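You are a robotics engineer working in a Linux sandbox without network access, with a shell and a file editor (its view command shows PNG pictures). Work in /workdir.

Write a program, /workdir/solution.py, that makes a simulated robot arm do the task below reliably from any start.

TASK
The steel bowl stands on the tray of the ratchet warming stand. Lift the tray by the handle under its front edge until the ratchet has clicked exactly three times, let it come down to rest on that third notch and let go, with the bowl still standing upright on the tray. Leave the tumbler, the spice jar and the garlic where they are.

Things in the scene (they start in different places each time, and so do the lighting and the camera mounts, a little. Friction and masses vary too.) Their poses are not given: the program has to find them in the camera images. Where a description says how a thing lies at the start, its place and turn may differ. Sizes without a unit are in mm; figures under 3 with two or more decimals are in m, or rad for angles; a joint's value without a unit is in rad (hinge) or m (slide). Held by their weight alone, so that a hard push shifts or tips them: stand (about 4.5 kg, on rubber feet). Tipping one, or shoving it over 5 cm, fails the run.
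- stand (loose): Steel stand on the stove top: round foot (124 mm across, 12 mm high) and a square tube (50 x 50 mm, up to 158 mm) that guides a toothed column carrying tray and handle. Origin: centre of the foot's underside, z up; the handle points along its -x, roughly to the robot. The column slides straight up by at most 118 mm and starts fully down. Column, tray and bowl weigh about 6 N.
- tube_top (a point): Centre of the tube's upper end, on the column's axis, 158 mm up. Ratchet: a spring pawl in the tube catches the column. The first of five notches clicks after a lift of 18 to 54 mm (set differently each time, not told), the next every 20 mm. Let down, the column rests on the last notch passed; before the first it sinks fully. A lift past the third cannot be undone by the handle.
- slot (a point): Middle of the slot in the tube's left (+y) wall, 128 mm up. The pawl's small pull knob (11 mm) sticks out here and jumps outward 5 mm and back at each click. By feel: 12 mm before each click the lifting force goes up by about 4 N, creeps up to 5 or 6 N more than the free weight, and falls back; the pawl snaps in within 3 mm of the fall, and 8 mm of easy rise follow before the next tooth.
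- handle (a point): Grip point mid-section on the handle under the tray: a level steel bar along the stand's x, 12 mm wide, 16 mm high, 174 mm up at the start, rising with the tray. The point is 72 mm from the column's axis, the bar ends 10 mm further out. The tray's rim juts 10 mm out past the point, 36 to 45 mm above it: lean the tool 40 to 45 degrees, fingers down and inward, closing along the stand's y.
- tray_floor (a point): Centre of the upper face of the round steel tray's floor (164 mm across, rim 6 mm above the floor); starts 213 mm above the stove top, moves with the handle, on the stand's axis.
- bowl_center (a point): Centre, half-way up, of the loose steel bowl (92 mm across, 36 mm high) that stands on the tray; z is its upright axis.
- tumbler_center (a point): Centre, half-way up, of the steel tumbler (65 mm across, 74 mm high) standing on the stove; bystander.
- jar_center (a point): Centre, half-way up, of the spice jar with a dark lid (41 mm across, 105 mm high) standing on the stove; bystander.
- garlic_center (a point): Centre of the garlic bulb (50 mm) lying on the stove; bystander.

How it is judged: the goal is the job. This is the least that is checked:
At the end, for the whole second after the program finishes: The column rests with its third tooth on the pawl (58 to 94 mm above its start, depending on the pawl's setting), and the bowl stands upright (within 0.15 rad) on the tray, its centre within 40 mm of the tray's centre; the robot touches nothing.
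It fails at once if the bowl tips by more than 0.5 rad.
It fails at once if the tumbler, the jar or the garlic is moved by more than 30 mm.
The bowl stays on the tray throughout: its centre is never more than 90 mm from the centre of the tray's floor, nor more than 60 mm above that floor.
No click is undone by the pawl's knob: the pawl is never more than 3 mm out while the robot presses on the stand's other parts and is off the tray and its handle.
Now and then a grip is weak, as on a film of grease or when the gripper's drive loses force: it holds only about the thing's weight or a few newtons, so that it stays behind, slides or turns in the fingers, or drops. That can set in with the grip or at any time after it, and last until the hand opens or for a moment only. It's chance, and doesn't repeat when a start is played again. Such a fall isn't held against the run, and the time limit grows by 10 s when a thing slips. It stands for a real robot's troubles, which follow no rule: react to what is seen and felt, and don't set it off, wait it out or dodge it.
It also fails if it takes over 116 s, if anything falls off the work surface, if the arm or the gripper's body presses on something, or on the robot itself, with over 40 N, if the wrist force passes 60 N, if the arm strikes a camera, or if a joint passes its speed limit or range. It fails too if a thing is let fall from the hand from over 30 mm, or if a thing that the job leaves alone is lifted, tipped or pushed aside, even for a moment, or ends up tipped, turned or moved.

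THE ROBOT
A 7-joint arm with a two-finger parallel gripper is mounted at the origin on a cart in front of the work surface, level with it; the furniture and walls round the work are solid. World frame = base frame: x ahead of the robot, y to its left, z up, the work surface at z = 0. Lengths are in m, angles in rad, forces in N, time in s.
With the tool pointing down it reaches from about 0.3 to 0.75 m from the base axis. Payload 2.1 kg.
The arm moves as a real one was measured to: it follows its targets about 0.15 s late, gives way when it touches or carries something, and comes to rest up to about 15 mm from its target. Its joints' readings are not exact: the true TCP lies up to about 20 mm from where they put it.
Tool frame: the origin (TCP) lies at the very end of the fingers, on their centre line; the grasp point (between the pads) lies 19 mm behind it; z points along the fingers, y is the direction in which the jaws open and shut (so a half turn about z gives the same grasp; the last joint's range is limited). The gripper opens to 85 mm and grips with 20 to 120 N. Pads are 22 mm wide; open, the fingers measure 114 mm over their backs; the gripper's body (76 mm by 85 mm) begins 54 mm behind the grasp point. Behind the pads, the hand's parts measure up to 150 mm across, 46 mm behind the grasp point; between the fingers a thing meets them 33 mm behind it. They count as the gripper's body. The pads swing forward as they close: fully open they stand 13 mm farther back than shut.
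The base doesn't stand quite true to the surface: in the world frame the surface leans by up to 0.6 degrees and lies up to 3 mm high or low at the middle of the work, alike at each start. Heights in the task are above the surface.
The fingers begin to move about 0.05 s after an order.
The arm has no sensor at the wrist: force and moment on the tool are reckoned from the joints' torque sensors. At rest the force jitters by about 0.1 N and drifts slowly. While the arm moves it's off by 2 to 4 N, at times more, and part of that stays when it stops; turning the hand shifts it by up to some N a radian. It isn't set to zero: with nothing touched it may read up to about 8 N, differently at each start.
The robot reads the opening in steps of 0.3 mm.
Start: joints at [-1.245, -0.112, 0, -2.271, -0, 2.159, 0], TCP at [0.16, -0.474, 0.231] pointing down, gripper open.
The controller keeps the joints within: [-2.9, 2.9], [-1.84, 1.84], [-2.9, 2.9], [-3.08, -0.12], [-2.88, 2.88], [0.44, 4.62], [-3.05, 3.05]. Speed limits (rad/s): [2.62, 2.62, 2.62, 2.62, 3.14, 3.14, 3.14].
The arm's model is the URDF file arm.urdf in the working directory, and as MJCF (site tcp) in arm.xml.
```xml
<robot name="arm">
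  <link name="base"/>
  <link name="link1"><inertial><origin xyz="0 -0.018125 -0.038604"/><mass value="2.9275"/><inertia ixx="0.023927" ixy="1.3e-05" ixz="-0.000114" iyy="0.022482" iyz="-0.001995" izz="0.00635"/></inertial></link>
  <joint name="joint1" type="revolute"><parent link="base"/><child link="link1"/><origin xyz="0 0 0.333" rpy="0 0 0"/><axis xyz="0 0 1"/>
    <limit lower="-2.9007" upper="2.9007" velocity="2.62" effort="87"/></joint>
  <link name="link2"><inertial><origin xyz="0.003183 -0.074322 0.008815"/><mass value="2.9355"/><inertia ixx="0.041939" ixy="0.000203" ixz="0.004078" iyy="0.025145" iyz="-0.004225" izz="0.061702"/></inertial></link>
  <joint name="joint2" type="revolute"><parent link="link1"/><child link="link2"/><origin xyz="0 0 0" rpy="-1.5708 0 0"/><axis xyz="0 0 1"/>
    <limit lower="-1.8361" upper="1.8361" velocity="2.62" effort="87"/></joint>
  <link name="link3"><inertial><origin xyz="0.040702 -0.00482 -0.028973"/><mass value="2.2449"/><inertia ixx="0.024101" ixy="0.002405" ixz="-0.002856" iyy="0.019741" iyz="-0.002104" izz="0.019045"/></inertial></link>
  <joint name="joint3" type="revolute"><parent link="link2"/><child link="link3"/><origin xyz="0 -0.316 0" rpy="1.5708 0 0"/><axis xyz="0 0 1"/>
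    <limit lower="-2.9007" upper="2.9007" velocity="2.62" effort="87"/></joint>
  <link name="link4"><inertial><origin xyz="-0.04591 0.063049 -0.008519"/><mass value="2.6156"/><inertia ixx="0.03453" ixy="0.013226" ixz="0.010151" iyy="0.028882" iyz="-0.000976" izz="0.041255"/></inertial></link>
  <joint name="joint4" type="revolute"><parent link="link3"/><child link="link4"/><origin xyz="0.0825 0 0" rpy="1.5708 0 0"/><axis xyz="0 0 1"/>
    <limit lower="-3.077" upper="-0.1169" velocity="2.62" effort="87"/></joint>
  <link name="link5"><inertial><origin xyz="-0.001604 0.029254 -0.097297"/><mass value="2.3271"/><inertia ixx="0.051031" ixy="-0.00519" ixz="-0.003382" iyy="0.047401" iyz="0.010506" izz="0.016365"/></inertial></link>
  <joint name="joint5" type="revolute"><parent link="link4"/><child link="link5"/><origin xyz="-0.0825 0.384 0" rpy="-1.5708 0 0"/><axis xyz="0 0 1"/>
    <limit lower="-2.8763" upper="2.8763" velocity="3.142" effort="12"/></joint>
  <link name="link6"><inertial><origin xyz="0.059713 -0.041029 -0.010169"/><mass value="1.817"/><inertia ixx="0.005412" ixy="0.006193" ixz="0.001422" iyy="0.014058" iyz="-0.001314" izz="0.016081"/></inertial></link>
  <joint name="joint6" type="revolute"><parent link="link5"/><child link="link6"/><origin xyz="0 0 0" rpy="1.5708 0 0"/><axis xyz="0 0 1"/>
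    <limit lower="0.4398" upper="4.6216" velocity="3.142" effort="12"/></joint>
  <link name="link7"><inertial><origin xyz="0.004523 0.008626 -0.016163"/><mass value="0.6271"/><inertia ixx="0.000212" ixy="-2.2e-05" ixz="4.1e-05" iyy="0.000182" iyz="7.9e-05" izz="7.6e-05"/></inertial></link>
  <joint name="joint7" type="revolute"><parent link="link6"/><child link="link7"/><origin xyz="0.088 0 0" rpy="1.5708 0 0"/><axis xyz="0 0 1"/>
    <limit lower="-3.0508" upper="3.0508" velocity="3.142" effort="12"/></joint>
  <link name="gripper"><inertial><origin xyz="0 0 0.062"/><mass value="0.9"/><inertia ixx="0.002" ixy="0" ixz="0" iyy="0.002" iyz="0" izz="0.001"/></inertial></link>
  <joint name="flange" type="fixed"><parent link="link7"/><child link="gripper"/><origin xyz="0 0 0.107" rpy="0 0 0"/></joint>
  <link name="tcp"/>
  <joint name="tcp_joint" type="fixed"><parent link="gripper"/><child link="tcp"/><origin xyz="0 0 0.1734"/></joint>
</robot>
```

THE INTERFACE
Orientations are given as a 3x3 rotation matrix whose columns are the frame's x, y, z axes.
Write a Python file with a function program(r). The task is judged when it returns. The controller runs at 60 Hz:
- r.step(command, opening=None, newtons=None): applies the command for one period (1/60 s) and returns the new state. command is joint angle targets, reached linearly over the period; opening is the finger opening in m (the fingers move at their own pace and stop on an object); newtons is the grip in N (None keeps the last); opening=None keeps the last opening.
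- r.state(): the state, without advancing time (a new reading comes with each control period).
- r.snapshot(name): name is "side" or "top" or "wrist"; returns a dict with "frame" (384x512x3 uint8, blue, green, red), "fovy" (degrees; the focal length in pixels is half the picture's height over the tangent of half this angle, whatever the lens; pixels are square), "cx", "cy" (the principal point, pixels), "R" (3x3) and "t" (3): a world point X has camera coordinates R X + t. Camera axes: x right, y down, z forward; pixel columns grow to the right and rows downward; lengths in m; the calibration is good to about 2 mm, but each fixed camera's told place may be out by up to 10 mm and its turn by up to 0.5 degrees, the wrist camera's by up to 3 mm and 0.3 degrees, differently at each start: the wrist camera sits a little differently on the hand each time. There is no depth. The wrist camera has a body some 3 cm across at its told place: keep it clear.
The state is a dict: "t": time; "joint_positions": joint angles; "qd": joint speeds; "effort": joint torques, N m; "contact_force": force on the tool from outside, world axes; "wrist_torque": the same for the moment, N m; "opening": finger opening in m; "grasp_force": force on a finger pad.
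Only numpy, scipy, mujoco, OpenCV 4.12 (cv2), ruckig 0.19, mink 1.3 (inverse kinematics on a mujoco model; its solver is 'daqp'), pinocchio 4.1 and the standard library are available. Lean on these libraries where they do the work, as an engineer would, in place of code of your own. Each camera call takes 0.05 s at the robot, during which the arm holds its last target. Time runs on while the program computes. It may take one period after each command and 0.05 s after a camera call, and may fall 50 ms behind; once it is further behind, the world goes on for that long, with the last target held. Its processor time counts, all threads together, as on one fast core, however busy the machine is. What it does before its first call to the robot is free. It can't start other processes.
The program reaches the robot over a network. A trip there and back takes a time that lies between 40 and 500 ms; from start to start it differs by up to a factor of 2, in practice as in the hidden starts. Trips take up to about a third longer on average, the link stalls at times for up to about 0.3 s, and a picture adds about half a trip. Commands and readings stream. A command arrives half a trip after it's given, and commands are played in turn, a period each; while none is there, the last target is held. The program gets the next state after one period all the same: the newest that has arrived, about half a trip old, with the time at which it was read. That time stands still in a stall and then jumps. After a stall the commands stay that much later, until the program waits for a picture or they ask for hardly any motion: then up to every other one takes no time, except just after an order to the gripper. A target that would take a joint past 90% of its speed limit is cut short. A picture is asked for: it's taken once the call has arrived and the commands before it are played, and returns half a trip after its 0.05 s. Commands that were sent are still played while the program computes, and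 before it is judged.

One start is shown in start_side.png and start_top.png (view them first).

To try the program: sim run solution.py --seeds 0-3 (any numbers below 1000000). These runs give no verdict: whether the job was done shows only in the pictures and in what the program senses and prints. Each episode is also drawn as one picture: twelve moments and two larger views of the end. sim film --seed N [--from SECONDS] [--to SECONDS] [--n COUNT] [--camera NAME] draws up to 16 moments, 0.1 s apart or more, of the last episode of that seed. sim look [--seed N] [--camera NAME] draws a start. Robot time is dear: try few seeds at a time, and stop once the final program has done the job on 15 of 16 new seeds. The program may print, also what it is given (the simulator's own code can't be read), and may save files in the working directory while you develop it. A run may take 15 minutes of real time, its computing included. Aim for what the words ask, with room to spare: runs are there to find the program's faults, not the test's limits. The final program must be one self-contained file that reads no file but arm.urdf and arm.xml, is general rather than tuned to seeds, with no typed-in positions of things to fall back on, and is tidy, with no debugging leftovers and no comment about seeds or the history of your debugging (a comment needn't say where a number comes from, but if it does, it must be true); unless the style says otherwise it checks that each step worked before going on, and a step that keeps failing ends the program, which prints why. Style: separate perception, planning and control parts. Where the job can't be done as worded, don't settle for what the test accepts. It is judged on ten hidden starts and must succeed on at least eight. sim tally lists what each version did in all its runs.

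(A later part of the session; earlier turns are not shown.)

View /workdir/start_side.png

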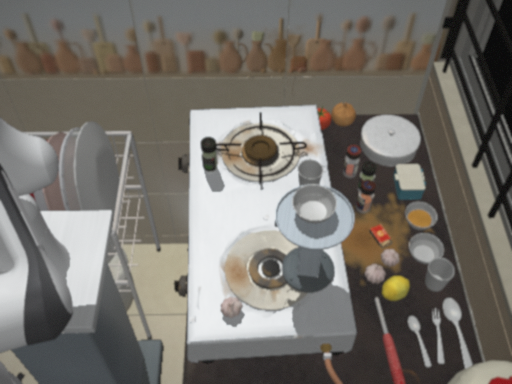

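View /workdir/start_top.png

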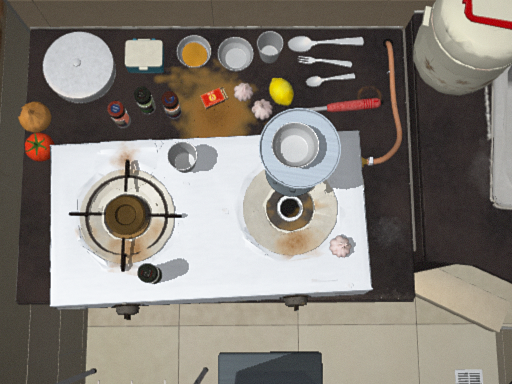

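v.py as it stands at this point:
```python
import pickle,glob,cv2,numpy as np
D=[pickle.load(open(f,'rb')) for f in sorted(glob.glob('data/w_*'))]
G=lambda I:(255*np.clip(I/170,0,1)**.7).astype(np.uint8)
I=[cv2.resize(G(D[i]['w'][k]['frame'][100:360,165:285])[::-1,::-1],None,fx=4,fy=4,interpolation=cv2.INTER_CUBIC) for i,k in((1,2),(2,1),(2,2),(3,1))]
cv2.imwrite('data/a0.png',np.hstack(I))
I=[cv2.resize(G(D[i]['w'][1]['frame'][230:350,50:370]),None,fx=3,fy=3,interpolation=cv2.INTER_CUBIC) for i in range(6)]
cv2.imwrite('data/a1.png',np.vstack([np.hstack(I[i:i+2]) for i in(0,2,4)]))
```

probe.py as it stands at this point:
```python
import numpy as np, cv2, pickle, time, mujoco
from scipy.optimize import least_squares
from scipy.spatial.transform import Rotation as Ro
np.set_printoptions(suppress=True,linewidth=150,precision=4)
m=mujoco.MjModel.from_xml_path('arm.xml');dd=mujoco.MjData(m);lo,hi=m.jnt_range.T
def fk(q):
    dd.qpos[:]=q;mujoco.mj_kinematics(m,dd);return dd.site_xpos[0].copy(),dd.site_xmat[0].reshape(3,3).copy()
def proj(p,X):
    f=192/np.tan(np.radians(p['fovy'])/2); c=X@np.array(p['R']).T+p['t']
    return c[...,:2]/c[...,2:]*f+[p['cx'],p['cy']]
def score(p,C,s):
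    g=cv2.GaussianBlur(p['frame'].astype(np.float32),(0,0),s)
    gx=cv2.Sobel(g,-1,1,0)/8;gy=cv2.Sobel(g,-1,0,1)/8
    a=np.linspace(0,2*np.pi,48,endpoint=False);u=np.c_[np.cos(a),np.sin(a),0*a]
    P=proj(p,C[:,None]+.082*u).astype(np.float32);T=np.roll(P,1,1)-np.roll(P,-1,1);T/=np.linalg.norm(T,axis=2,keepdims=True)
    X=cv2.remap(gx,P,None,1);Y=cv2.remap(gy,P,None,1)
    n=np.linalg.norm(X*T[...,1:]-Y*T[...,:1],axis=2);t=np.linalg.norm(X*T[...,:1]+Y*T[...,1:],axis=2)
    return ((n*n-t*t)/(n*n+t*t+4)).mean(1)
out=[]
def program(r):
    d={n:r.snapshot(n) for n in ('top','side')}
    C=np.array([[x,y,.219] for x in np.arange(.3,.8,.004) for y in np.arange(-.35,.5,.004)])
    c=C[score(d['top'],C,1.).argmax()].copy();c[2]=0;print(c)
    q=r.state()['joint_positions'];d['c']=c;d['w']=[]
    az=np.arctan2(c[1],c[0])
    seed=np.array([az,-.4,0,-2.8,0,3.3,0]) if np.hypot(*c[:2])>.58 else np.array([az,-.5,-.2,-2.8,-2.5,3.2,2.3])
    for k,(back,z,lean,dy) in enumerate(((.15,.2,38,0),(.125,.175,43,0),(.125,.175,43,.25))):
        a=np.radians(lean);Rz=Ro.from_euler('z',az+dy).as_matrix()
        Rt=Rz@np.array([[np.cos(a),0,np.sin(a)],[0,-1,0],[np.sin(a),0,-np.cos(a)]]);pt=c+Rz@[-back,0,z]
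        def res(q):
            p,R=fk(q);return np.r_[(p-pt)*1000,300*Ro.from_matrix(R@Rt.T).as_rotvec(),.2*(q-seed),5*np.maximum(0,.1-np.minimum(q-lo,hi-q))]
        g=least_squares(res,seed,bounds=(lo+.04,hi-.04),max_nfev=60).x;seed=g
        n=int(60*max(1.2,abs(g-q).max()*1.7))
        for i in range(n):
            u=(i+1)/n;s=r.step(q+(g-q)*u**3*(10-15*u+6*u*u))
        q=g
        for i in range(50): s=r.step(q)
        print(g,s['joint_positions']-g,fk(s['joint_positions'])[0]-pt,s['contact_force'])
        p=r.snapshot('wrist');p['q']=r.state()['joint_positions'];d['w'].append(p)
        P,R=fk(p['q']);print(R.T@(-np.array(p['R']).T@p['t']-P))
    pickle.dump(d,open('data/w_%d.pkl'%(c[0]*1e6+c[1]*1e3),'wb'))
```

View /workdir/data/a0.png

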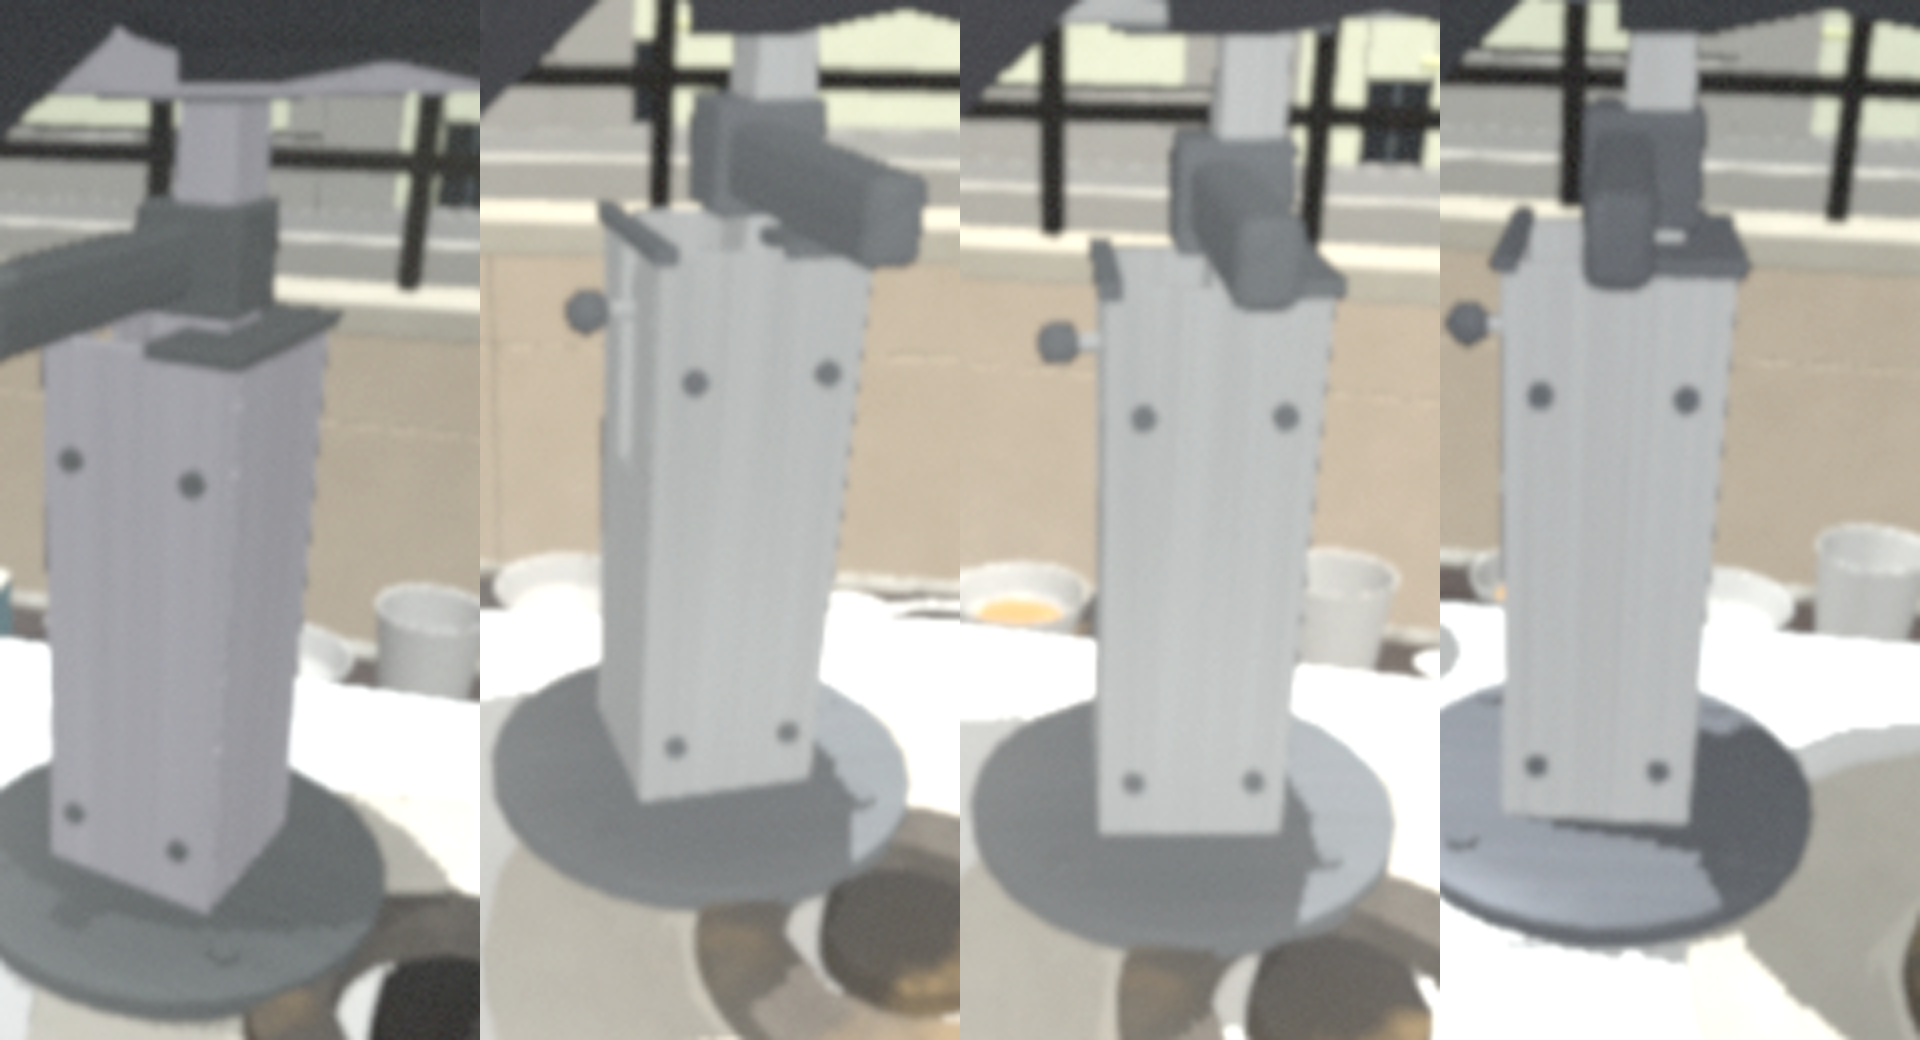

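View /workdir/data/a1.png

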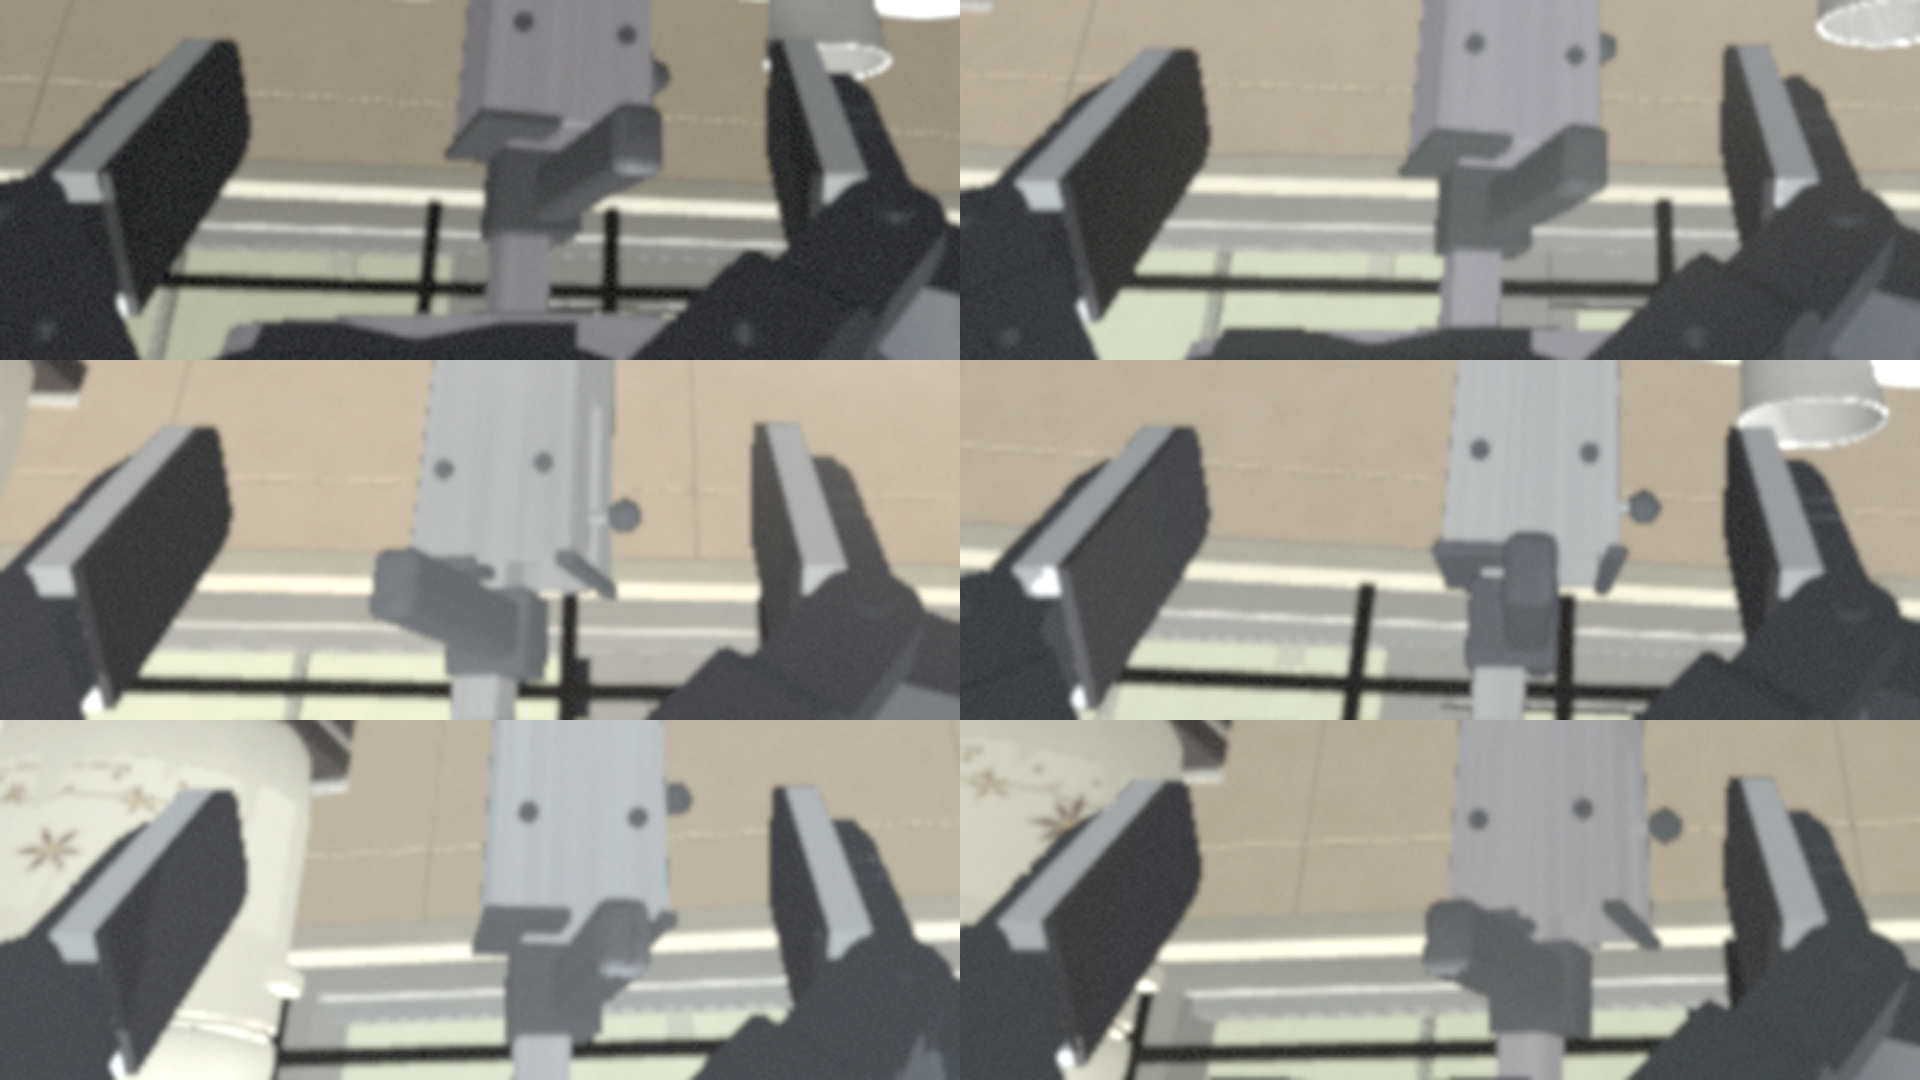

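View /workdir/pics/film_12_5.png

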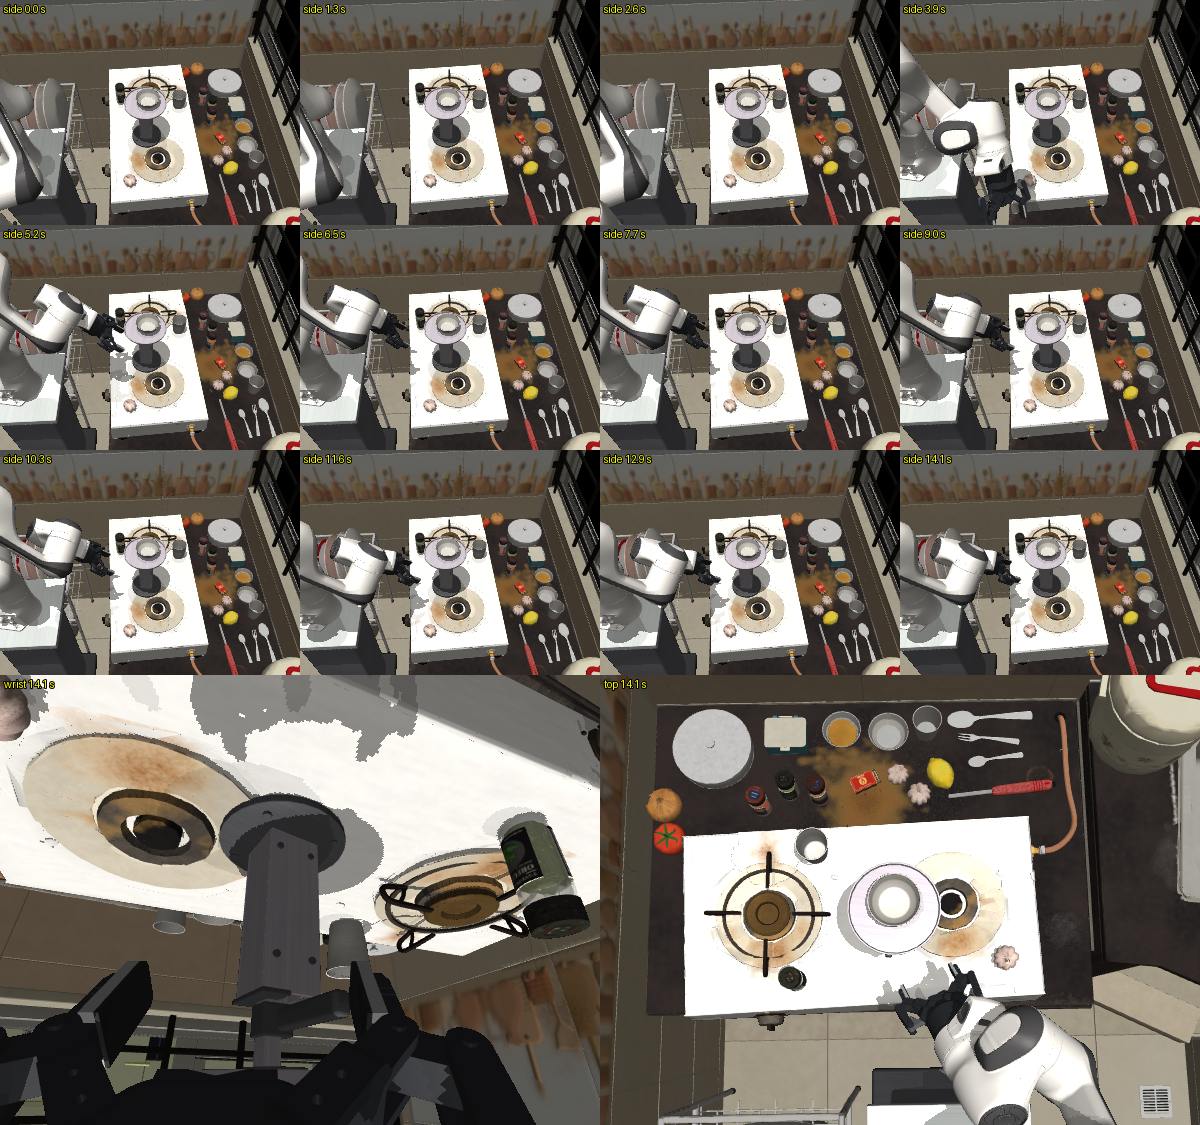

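```bash
cd /workdir; cat > cal.py <<'E'
import pickle,glob,cv2,numpy as np,time
from scipy.optimize import least_squares
from scipy.ndimage import map_coordinates
from scipy.spatial.transform import Rotation as Ro
np.set_printoptions(suppress=True,linewidth=150,precision=4)
D=[pickle.load(open(f,'rb')) for f in sorted(glob.glob('data/w_*'))]
K1=0
def proj(p,X,k=None):
    f=192/np.tan(np.radians(p['fovy'])/2); c=X@np.array(p['R']).T+p['t'];u=c[...,:2]/c[...,2:]
    return u*(1+(K1 if k is None else k)*(u*u).sum(-1,keepdims=True))*f+[p['cx'],p['cy']]
def samp(I,P): return map_coordinates(I,[P[...,1],P[...,0]],order=1)
def SC(g): return np.array([[g[3],s*g[0],z] for z in g[1:3] for s in(-1,1)])
def W(x,X): return Ro.from_euler('zyx',x[3:6]).apply(X)+x[:3]
g=np.array([.016,.027,.128,-.026])
V=[]
for d in D:
  for p in d['w']:
    L=np.log(p['frame'].astype(np.float32).mean(2)+10);B=cv2.GaussianBlur(L,(0,0),1.7)
    xx=cv2.Sobel(B,-1,2,0)/4;yy=cv2.Sobel(B,-1,0,2)/4;xy=cv2.Sobel(B,-1,1,1)/4
    S=(xx+yy)/2-np.hypot((xx-yy)/2,xy)
    pk=np.argwhere((S==cv2.dilate(S,np.ones((5,5))))&(S>.004))[:,::-1].astype(float)
    c=d['c'];az=np.arctan2(c[1],c[0]);R=np.array(p['R']);o=-R.T@p['t'];f=192/np.tan(np.radians(p['fovy'])/2)
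    a=W(np.r_[c,az,0,0],SC(g))[2];pk=pk[np.linalg.norm(pk-proj(p,a),axis=1)<60]
    ray=np.c_[(pk-[p['cx'],p['cy']])/f,np.ones(len(pk))]@R;ray/=np.linalg.norm(ray,axis=1)[:,None]
    A=(o+ray[:,None]*(np.linalg.norm(a-o)+np.arange(-.04,.04,.003))[:,None]).reshape(-1,3);best=(-9,)
    for yaw in az+np.arange(-.7,.7,.04):
        s=W(np.r_[0,0,0,yaw,0,0],SC(g));sc=np.clip(samp(S,proj(p,A[:,None]+s-s[2])),0,.02).sum(1)
        if sc.max()>best[0]: best=(sc.max(),np.r_[A[sc.argmax()]-s[2],yaw,0,0])
    x=best[1];P=proj(p,W(x,SC(g)));U=[]
    for u in P.round().astype(int):
        w=S[u[1]-3:u[1]+4,u[0]-3:u[0]+4];j,i=np.unravel_index(w.argmax(),w.shape);i+=u[0]-3;j+=u[1]-3
        w=np.clip(S[j-3:j+4,i-3:i+4]-.3*S[j,i],0,9);k=np.arange(-3,4);U.append([i+(w.sum(0)@k)/w.sum(),j+w.sum(1)@k/w.sum()])
    U=np.array(U);print(len(pk),x[:3]-c,round(x[3]-az,2),samp(S,U),np.abs(U-P).max().round(1))
    V.append(dict(p=p,x=x,U=U,L=cv2.GaussianBlur(np.log(p['frame'].astype(np.float32)+200),(0,0),.6),o=o,az=az))
def edges(v):
    x=v['x'];e=Ro.from_euler('zyx',x[3:6]).inv().apply(v['o']-x[:3]);b=np.arctan2(e[1],e[0]);X=[];T=[];K=[]
    for a in np.radians(np.r_[80:140:5,-80:-140:-5])+b: X.append([.062*np.cos(a),.062*np.sin(a),.012]);T.append([-np.sin(a),np.cos(a),0]);K.append(0)
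    for a in np.radians(np.r_[-60:61:6])+b: X.append([.062*np.cos(a),.062*np.sin(a),.0]);T.append([-np.sin(a),np.cos(a),0]);K.append(1)
    C=np.array([[i,j] for i in(-.025,.025) for j in(-.025,.025)]);an=np.arctan2(*(C-e[:2]).T[::-1])
    for c in C[[an.argmin(),an.argmax()]]:
        for z in np.arange(.02,.145,.006): X.append([*c,z]);T.append([0,0,1]);K.append(2)
    for y in np.linspace(-.02,.02,9): X.append([-.025,y,.012]);T.append([0,1,0]);K.append(3)
    for y in np.linspace(-.003,.003,4): X.append([-.082,y,.166]);T.append([0,1,0]);K.append(4)
    X=np.array(X);T=np.array(T);P=proj(v['p'],W(x,X));t=proj(v['p'],W(x,X+T*1e-3))-P;n=t[:,::-1]*[1,-1]/np.linalg.norm(t,axis=1)[:,None]
    k=np.arange(-4,4.01,.1);Q=P[:,None]+n[:,None]*k[:,None];I=np.stack([map_coordinates(v['L'][...,c],[Q[...,1],Q[...,0]]) for c in range(3)],-1);G=np.linalg.norm(np.gradient(I,axis=1),axis=2)
    v.update(X=X,n=n,E=P+n*k[G.argmax(1)][:,None],K=np.array(K))
def res(x,v,g):
    X=v['X'].copy();X[v['K']==1,2]+=g[5];X[v['K']==4,2]+=g[6]
    return np.r_[((proj(v['p'],W(x,SC(g)),g[4])-v['U'])*3).ravel(),((proj(v['p'],W(x,X),g[4])-v['E'])*v['n']).sum(1),x[4:]/.02]
g=np.r_[g,0,0,0]
for it in range(3):
    for v in V: edges(v)
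    o=least_squares(lambda z:np.concatenate([res(z[7+6*i:13+6*i],v,z[:7]) for i,v in enumerate(V)]),np.concatenate([g]+[v['x'] for v in V]),loss='soft_l1',f_scale=.5,x_scale='jac',max_nfev=25)
    g=o.x[:7];K1=g[4];print(g,o.cost)
    for i,v in enumerate(V): v['x']=o.x[7+6*i:13+6*i]
I=[]
for v in V:
    r=res(v['x'],v,g);print(v['x'],abs(r[:8]).max().round(2)/3,[np.median(abs(r[8:-2][v['K']==k])).round(2).item() for k in range(5)])
    im=cv2.resize(v['p']['frame'],None,fx=4,fy=4,interpolation=cv2.INTER_CUBIC)
    for u in proj(v['p'],W(v['x'],np.r_[v['X'],SC(g),[[-.082,y,z] for y in(-.006,.006) for z in(.166,.182)],[[x,y,.158] for x in(-.025,.025) for y in(-.025,.025)],[[0,.036,z] for z in(.11,.128,.146)]])): cv2.circle(im,tuple((u*4+2).astype(int)),2,(0,0,255),-1)
    I.append(im[360:1360,660:1220])
cv2.imwrite('data/a0.png',np.hstack([I[i] for i in(7,10,13)]))
E
python3 cal.py
```

View /workdir/data/a0.png

```text
36 [-0.0061 -0.0066  0.0038] -0.46 [0.0441 0.046  0.0534 0.0535] 1.5
27 [-0.0057 -0.0067  0.0042] -0.46 [0.0523 0.05   0.0531 0.0541] 1.7
29 [-0.0079 -0.0074  0.0037] -0.42 [0.0483 0.0453 0.0521 0.0546] 1.7
33 [ 0.0065 -0.0075  0.0039] -0.42 [0.0405 0.0332 0.0444 0.0448] 1.2
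28 [ 0.009  -0.0082  0.003 ] -0.42 [0.0444 0.0373 0.0443 0.0469] 1.1
23 [ 0.007  -0.0063  0.0011] -0.38 [0.0416 0.0364 0.0445 0.0451] 1.1
31 [ 0.0288 -0.0188  0.0148] 0.18 [0.0379 0.0375 0.0443 0.0422] 1.0
22 [ 0.025  -0.0158  0.0166] 0.14 [0.0382 0.0383 0.0438 0.0407] 1.5
22 [ 0.0264 -0.0177  0.0141] 0.14 [0.0408 0.0389 0.0443 0.0401] 1.5
27 [ 0.0087 -0.0021  0.0161] -0.14 [0.0504 0.0478 0.054  0.0548] 1.5
21 [ 0.0107 -0.0013  0.0147] -0.22 [0.0566 0.0552 0.0539 0.0515] 1.6
20 [0.0014 0.0012 0.0123] -0.18 [0.055  0.0543 0.0539 0.0544] 2.0
40 [ 0.0068 -0.005   0.016 ] -0.34 [0.0513 0.0479 0.0545 0.0534] 1.6
27 [ 0.0031 -0.0038  0.0174] -0.38 [0.0528 0.0537 0.0512 0.0547] 1.8
20 [-0.0034  0.0016  0.0145] -0.3 [0.0512 0.0489 0.053  0.0536] 1.3
32 [0.0071 0.006  0.0174] 0.18 [0.0429 0.0435 0.0485 0.0475] 1.7
23 [0.006  0.0059 0.0175] 0.14 [0.0486 0.048  0.0487 0.0477] 1.9
21 [0.0013 0.0075 0.0129] 0.1 [0.0496 0.0509 0.0474 0.0468] 1.5
[ 0.0169  0.029   0.131  -0.0244 -0.0289 -0.0006  0.0021] 622.9992429190827
[ 0.017   0.0286  0.131  -0.0239  0.025  -0.001   0.0012] 472.91551519125073
[ 0.017   0.0285  0.1311 -0.0239  0.0262 -0.001   0.0012] 440.38122379365325
[ 0.5083  0.0991 -0.0092 -0.1783  0.0452 -0.0119] 0.24 [0.32, 0.2, 0.27, 0.51, 1.7]
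[ 0.5083  0.0994 -0.0078 -0.1786  0.0535 -0.0107] 0.27999999999999997 [0.31, 0.34, 0.3, 0.42, 0.27]
[ 0.506   0.101  -0.0084 -0.1967  0.0514 -0.0221] 0.8233333333333334 [0.37, 0.31, 0.27, 0.41, 0.26]
[ 0.588   0.0677 -0.007  -0.2602  0.0328 -0.0134] 0.25333333333333335 [0.36, 0.24, 0.29, 0.27, 0.29]
[ 0.588   0.067  -0.0061 -0.261   0.0396 -0.0122] 0.26333333333333336 [0.4, 0.29, 0.22, 0.2, 0.21]
[ 0.5853  0.0698 -0.0076 -0.2772  0.0392 -0.0215] 0.6566666666666666 [0.44, 0.35, 0.34, 0.41, 0.11]
[ 0.6323  0.0311  0.0084  0.3401  0.009  -0.0062] 0.43 [0.23, 0.5, 0.41, 0.2, 0.3]
[ 0.63    0.0354  0.0097  0.3602  0.0132 -0.0016] 0.33666666666666667 [0.26, 0.46, 0.32, 0.22, 0.35]
[ 0.6296  0.0339  0.0077  0.3384  0.0117 -0.0156] 0.3133333333333333 [0.31, 0.73, 0.52, 0.25, 0.54]
[ 0.6162  0.1259  0.0076  0.1289  0.0029 -0.0088] 0.3933333333333333 [0.38, 0.39, 0.8, 0.5, 0.06]
[0.6126 0.128  0.009  0.0337 0.0175 0.0046] 1.2833333333333334 [0.48, 0.58, 0.35, 0.46, 1.25]
[ 0.606   0.1325  0.0046  0.109   0.0195 -0.0133] 0.2866666666666667 [0.4, 0.27, 0.4, 0.39, 0.25]
[ 0.6408 -0.0699  0.0089 -0.3662  0.0101 -0.008 ] 0.29333333333333333 [0.18, 1.72, 0.39, 0.1, 0.08]
[ 0.6387 -0.0677  0.0102 -0.3622  0.0169 -0.003 ] 0.4266666666666667 [0.26, 1.4, 0.4, 0.1, 0.56]
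[ 0.6315 -0.0627  0.0066 -0.3827  0.0247 -0.0103] 0.48333333333333334 [0.23, 0.27, 0.29, 0.29, 0.36]
[ 0.654  -0.0245  0.0089  0.2359  0.0063 -0.0062] 0.37999999999999995 [0.18, 0.82, 0.22, 0.29, 0.06]
[ 0.6523 -0.0224  0.0098  0.2445  0.0136 -0.0021] 0.30333333333333334 [0.28, 0.53, 0.3, 0.29, 0.53]
[ 0.6462 -0.0192  0.0064  0.0339  0.007   0.0181] 2.533333333333333 [0.93, 1.06, 0.64, 1.32, 2.11]
```

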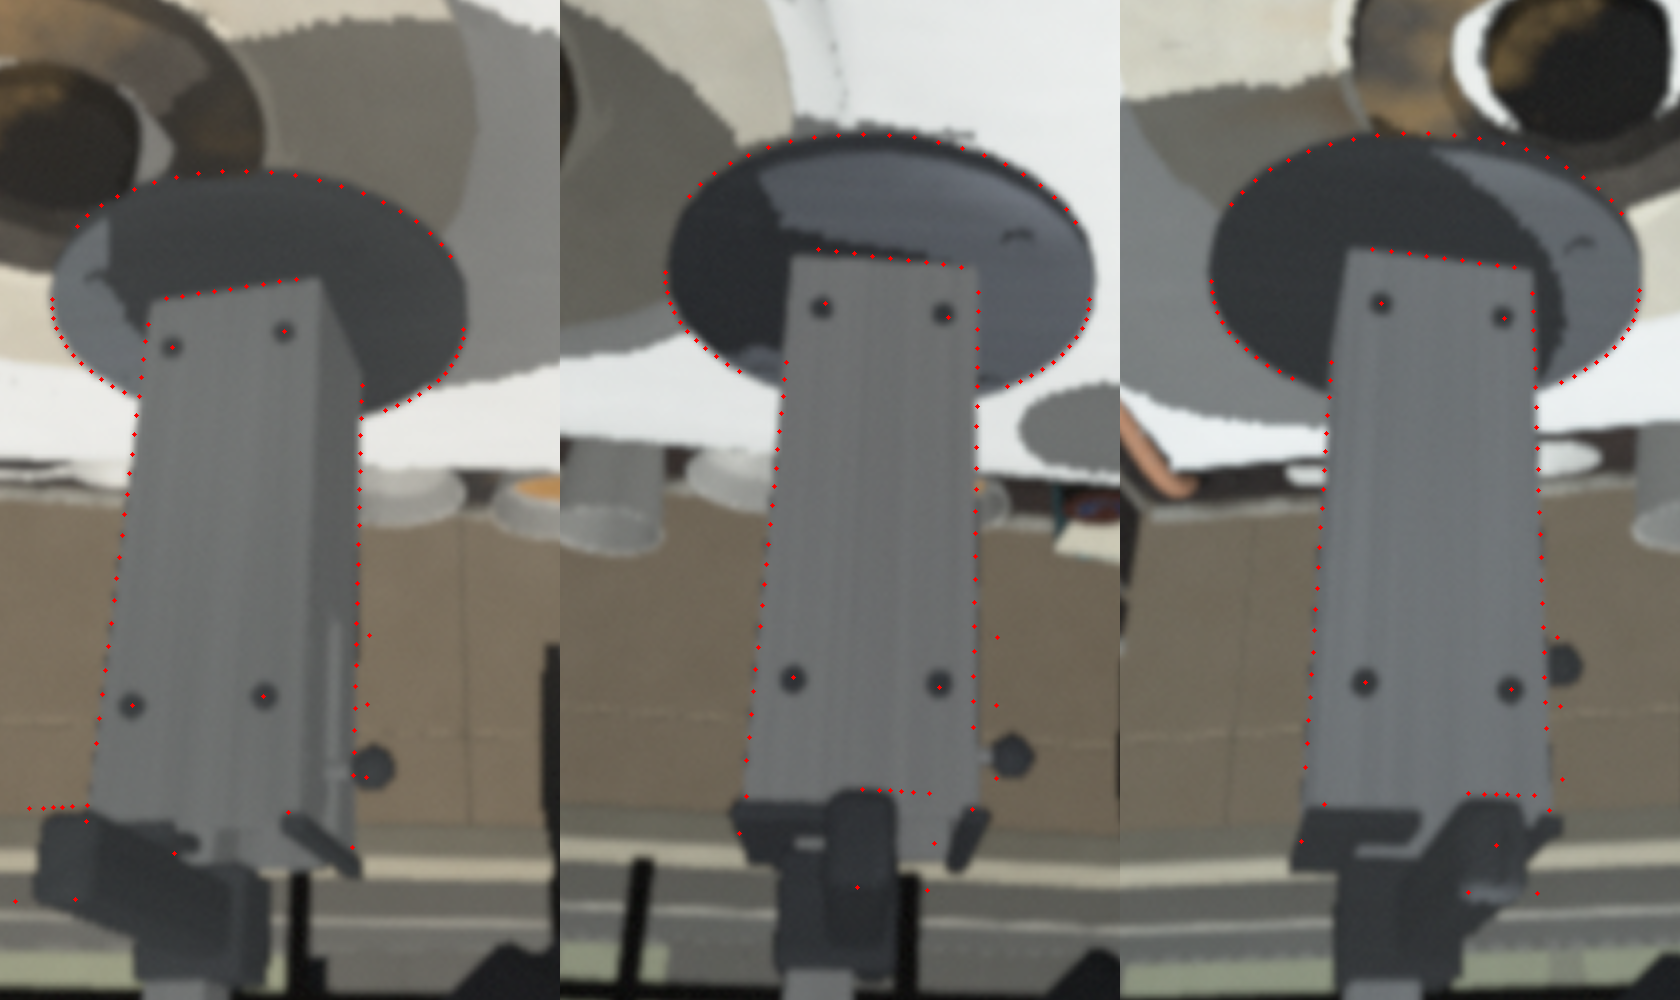

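```bash
cd /workdir; python3 - <<'E'
s=open('cal.py').read()
s=s.replace("""    for y in np.linspace(-.003,.003,4): X.append([-.082,y,.166]);T.append([0,1,0]);K.append(4)
""","""    B=np.array([[i,s*j,.174+u*k] for i,sh in((-.082,.0015),(-.0805,0),(-.02,0)) for s in(-1,1) for u in(-1,1) for j,k in((.006-sh,.0065-sh),(.0045-sh,.008-sh))])
    P=proj(v['p'],W(x,B));h=cv2.convexHull(P.astype(np.float32),returnPoints=False).ravel()
    for i,j in zip(h,np.roll(h,-1)):
        n=int(np.linalg.norm(P[i]-P[j])/2)
        for u in (np.arange(n)+.5)/max(n,1):
            Y=B[i]+u*(B[j]-B[i])
            if Y[0]<-.04: X.append(Y);T.append(B[j]-B[i]);K.append(4)
""")
s=s.replace("K=np.array(K))","K=np.array(K),w=np.clip(G.max(1)/.004,0,1))").replace(".sum(1),x[4:]/.02]",".sum(1)*v['w'],x[4:]/.03]")
s=s.replace("g=np.array([.016,.027,.128,-.026])","g=np.array([.017,.028,.131,-.026])").replace("max_nfev=25","max_nfev=60").replace("range(3):\n    for v in V: edges","range(4):\n    for v in V: edges").replace("[[-.082,y,z] for y in(-.006,.006) for z in(.166,.182)],","")
s+='''
# knob
for v in V:
    L=np.log(v['p']['frame'].astype(np.float32).mean(2)+10)
    Y,Z=np.meshgrid(np.arange(.030,.048,.0005),np.arange(.104,.152,.0005));C=np.stack([0*Y,Y,Z],-1).reshape(-1,3);P=proj(v['p'],W(v['x'],C))
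    r=.0055*303/np.linalg.norm(W(v['x'],C[0])-v['o']);a=np.radians(np.arange(-120,121,15));u=np.c_[np.cos(a),np.sin(a)]
    d=samp(L,P[:,None]+(r+1.3)*u)-samp(L,P[:,None]+(r-1.3)*u);s=np.tanh(d/.4).mean(1);print(C[s.argmax()],s.max())
'''
open('cal.py','w').write(s)
E
OMP_NUM_THREADS=1 python3 cal.py | tail -40
```

View /workdir/data/a0.png

```text
[ 0.0168  0.0296  0.1318 -0.025   0.0599 -0.0004  0.0015] 774.1786796456249
[ 0.0167  0.03    0.1321 -0.0254  0.0486 -0.0004  0.0019] 629.7903859981581
[ 0.0167  0.0301  0.1322 -0.0256  0.0468 -0.0004  0.0021] 599.3435260035211
[ 0.0167  0.0301  0.1323 -0.0256  0.0421 -0.0005  0.002 ] 571.5791227487781
[ 0.5079  0.0989 -0.0087 -0.1612  0.0359 -0.0109] 0.14666666666666667 [0.46, 0.14, 0.28, 0.61, 0.41]
[ 0.5083  0.0994 -0.0078 -0.1571  0.0431 -0.0089] 0.22666666666666668 [0.46, 0.25, 0.23, 0.7, 0.44]
[ 0.5056  0.1005 -0.0078 -0.1704  0.0383 -0.0208] 0.7000000000000001 [0.54, 0.29, 0.3, 0.59, 0.48]
[ 0.5877  0.0678 -0.0066 -0.2352  0.0215 -0.0109] 0.24666666666666667 [0.5, 0.17, 0.2, 0.41, 0.2]
[ 0.5879  0.0671 -0.0059 -0.2352  0.0277 -0.0101] 0.22333333333333336 [0.58, 0.31, 0.31, 0.51, 0.34]
[ 0.5851  0.0696 -0.0073 -0.2457  0.0271 -0.0183] 0.49333333333333335 [0.59, 0.38, 0.31, 0.6, 0.5]
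[ 0.6324  0.0311  0.0084  0.3188 -0.0026 -0.0079] 0.3 [0.3, 0.43, 0.45, 0.4, 0.3]
[ 0.6307  0.0354  0.0092  0.3353  0.0008 -0.0055] 0.39666666666666667 [0.32, 0.36, 0.61, 0.42, 0.3]
[ 0.6299  0.034   0.0074  0.3279  0.0023 -0.0143] 0.2333333333333333 [0.37, 0.68, 0.46, 0.31, 0.86]
[ 0.6161  0.1259  0.0077  0.1362 -0.0062 -0.0093] 0.3333333333333333 [0.4, 0.38, 0.64, 0.6, 0.36]
[0.6146 0.1283 0.0076 0.0166 0.0064 0.0067] 1.6433333333333333 [0.59, 0.64, 0.3, 0.69, 1.13]
[ 0.606   0.1325  0.0046  0.1295  0.0113 -0.0088] 0.19999999999999998 [0.45, 0.25, 0.49, 0.6, 0.45]
[ 0.6407 -0.0699  0.009  -0.3479  0.0003 -0.0093] 0.14333333333333334 [0.27, 1.69, 0.5, 0.25, 0.41]
[ 0.6389 -0.0677  0.0101 -0.3483  0.0054 -0.005 ] 0.27666666666666667 [0.37, 1.54, 0.34, 0.28, 0.46]
[ 0.6311 -0.0629  0.0068 -0.3537  0.0157 -0.0096] 0.5633333333333334 [0.37, 0.36, 0.36, 0.5, 0.51]
[ 0.654  -0.0245  0.009   0.2112 -0.004  -0.0096] 0.27666666666666667 [0.29, 0.48, 0.37, 0.5, 0.3]
[ 0.6527 -0.0226  0.0095  0.2176  0.0025 -0.0076] 0.51 [0.29, 0.35, 0.59, 0.4, 0.42]
[ 0.6457 -0.0184  0.0056  0.1999  0.0113 -0.0065] 0.35000000000000003 [0.39, 0.57, 0.78, 0.48, 0.48]
[0.     0.0375 0.137 ] 0.6562433
[0.     0.0375 0.137 ] 0.6877172
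[0.     0.033  0.1235] 0.45774436
[0.     0.0375 0.1195] 0.6545806
[0.     0.0375 0.12  ] 0.67339253
[0.     0.0325 0.124 ] 0.40622976
[0.     0.0375 0.144 ] 0.76610136
[0.     0.037  0.1445] 0.77889967
[0.     0.037  0.1445] 0.7726464
[0.     0.0365 0.1425] 0.8085401
[0.     0.0405 0.1415] 0.8132902
[0.     0.038  0.1425] 0.7232546
[0.     0.0365 0.118 ] 0.80033636
[0.     0.0365 0.118 ] 0.8028529
[0.    0.03  0.124] 0.48299432
[0.     0.036  0.1325] 0.82871866
[0.     0.0365 0.1325] 0.8311688
[0.     0.0365 0.1325] 0.8401789
```

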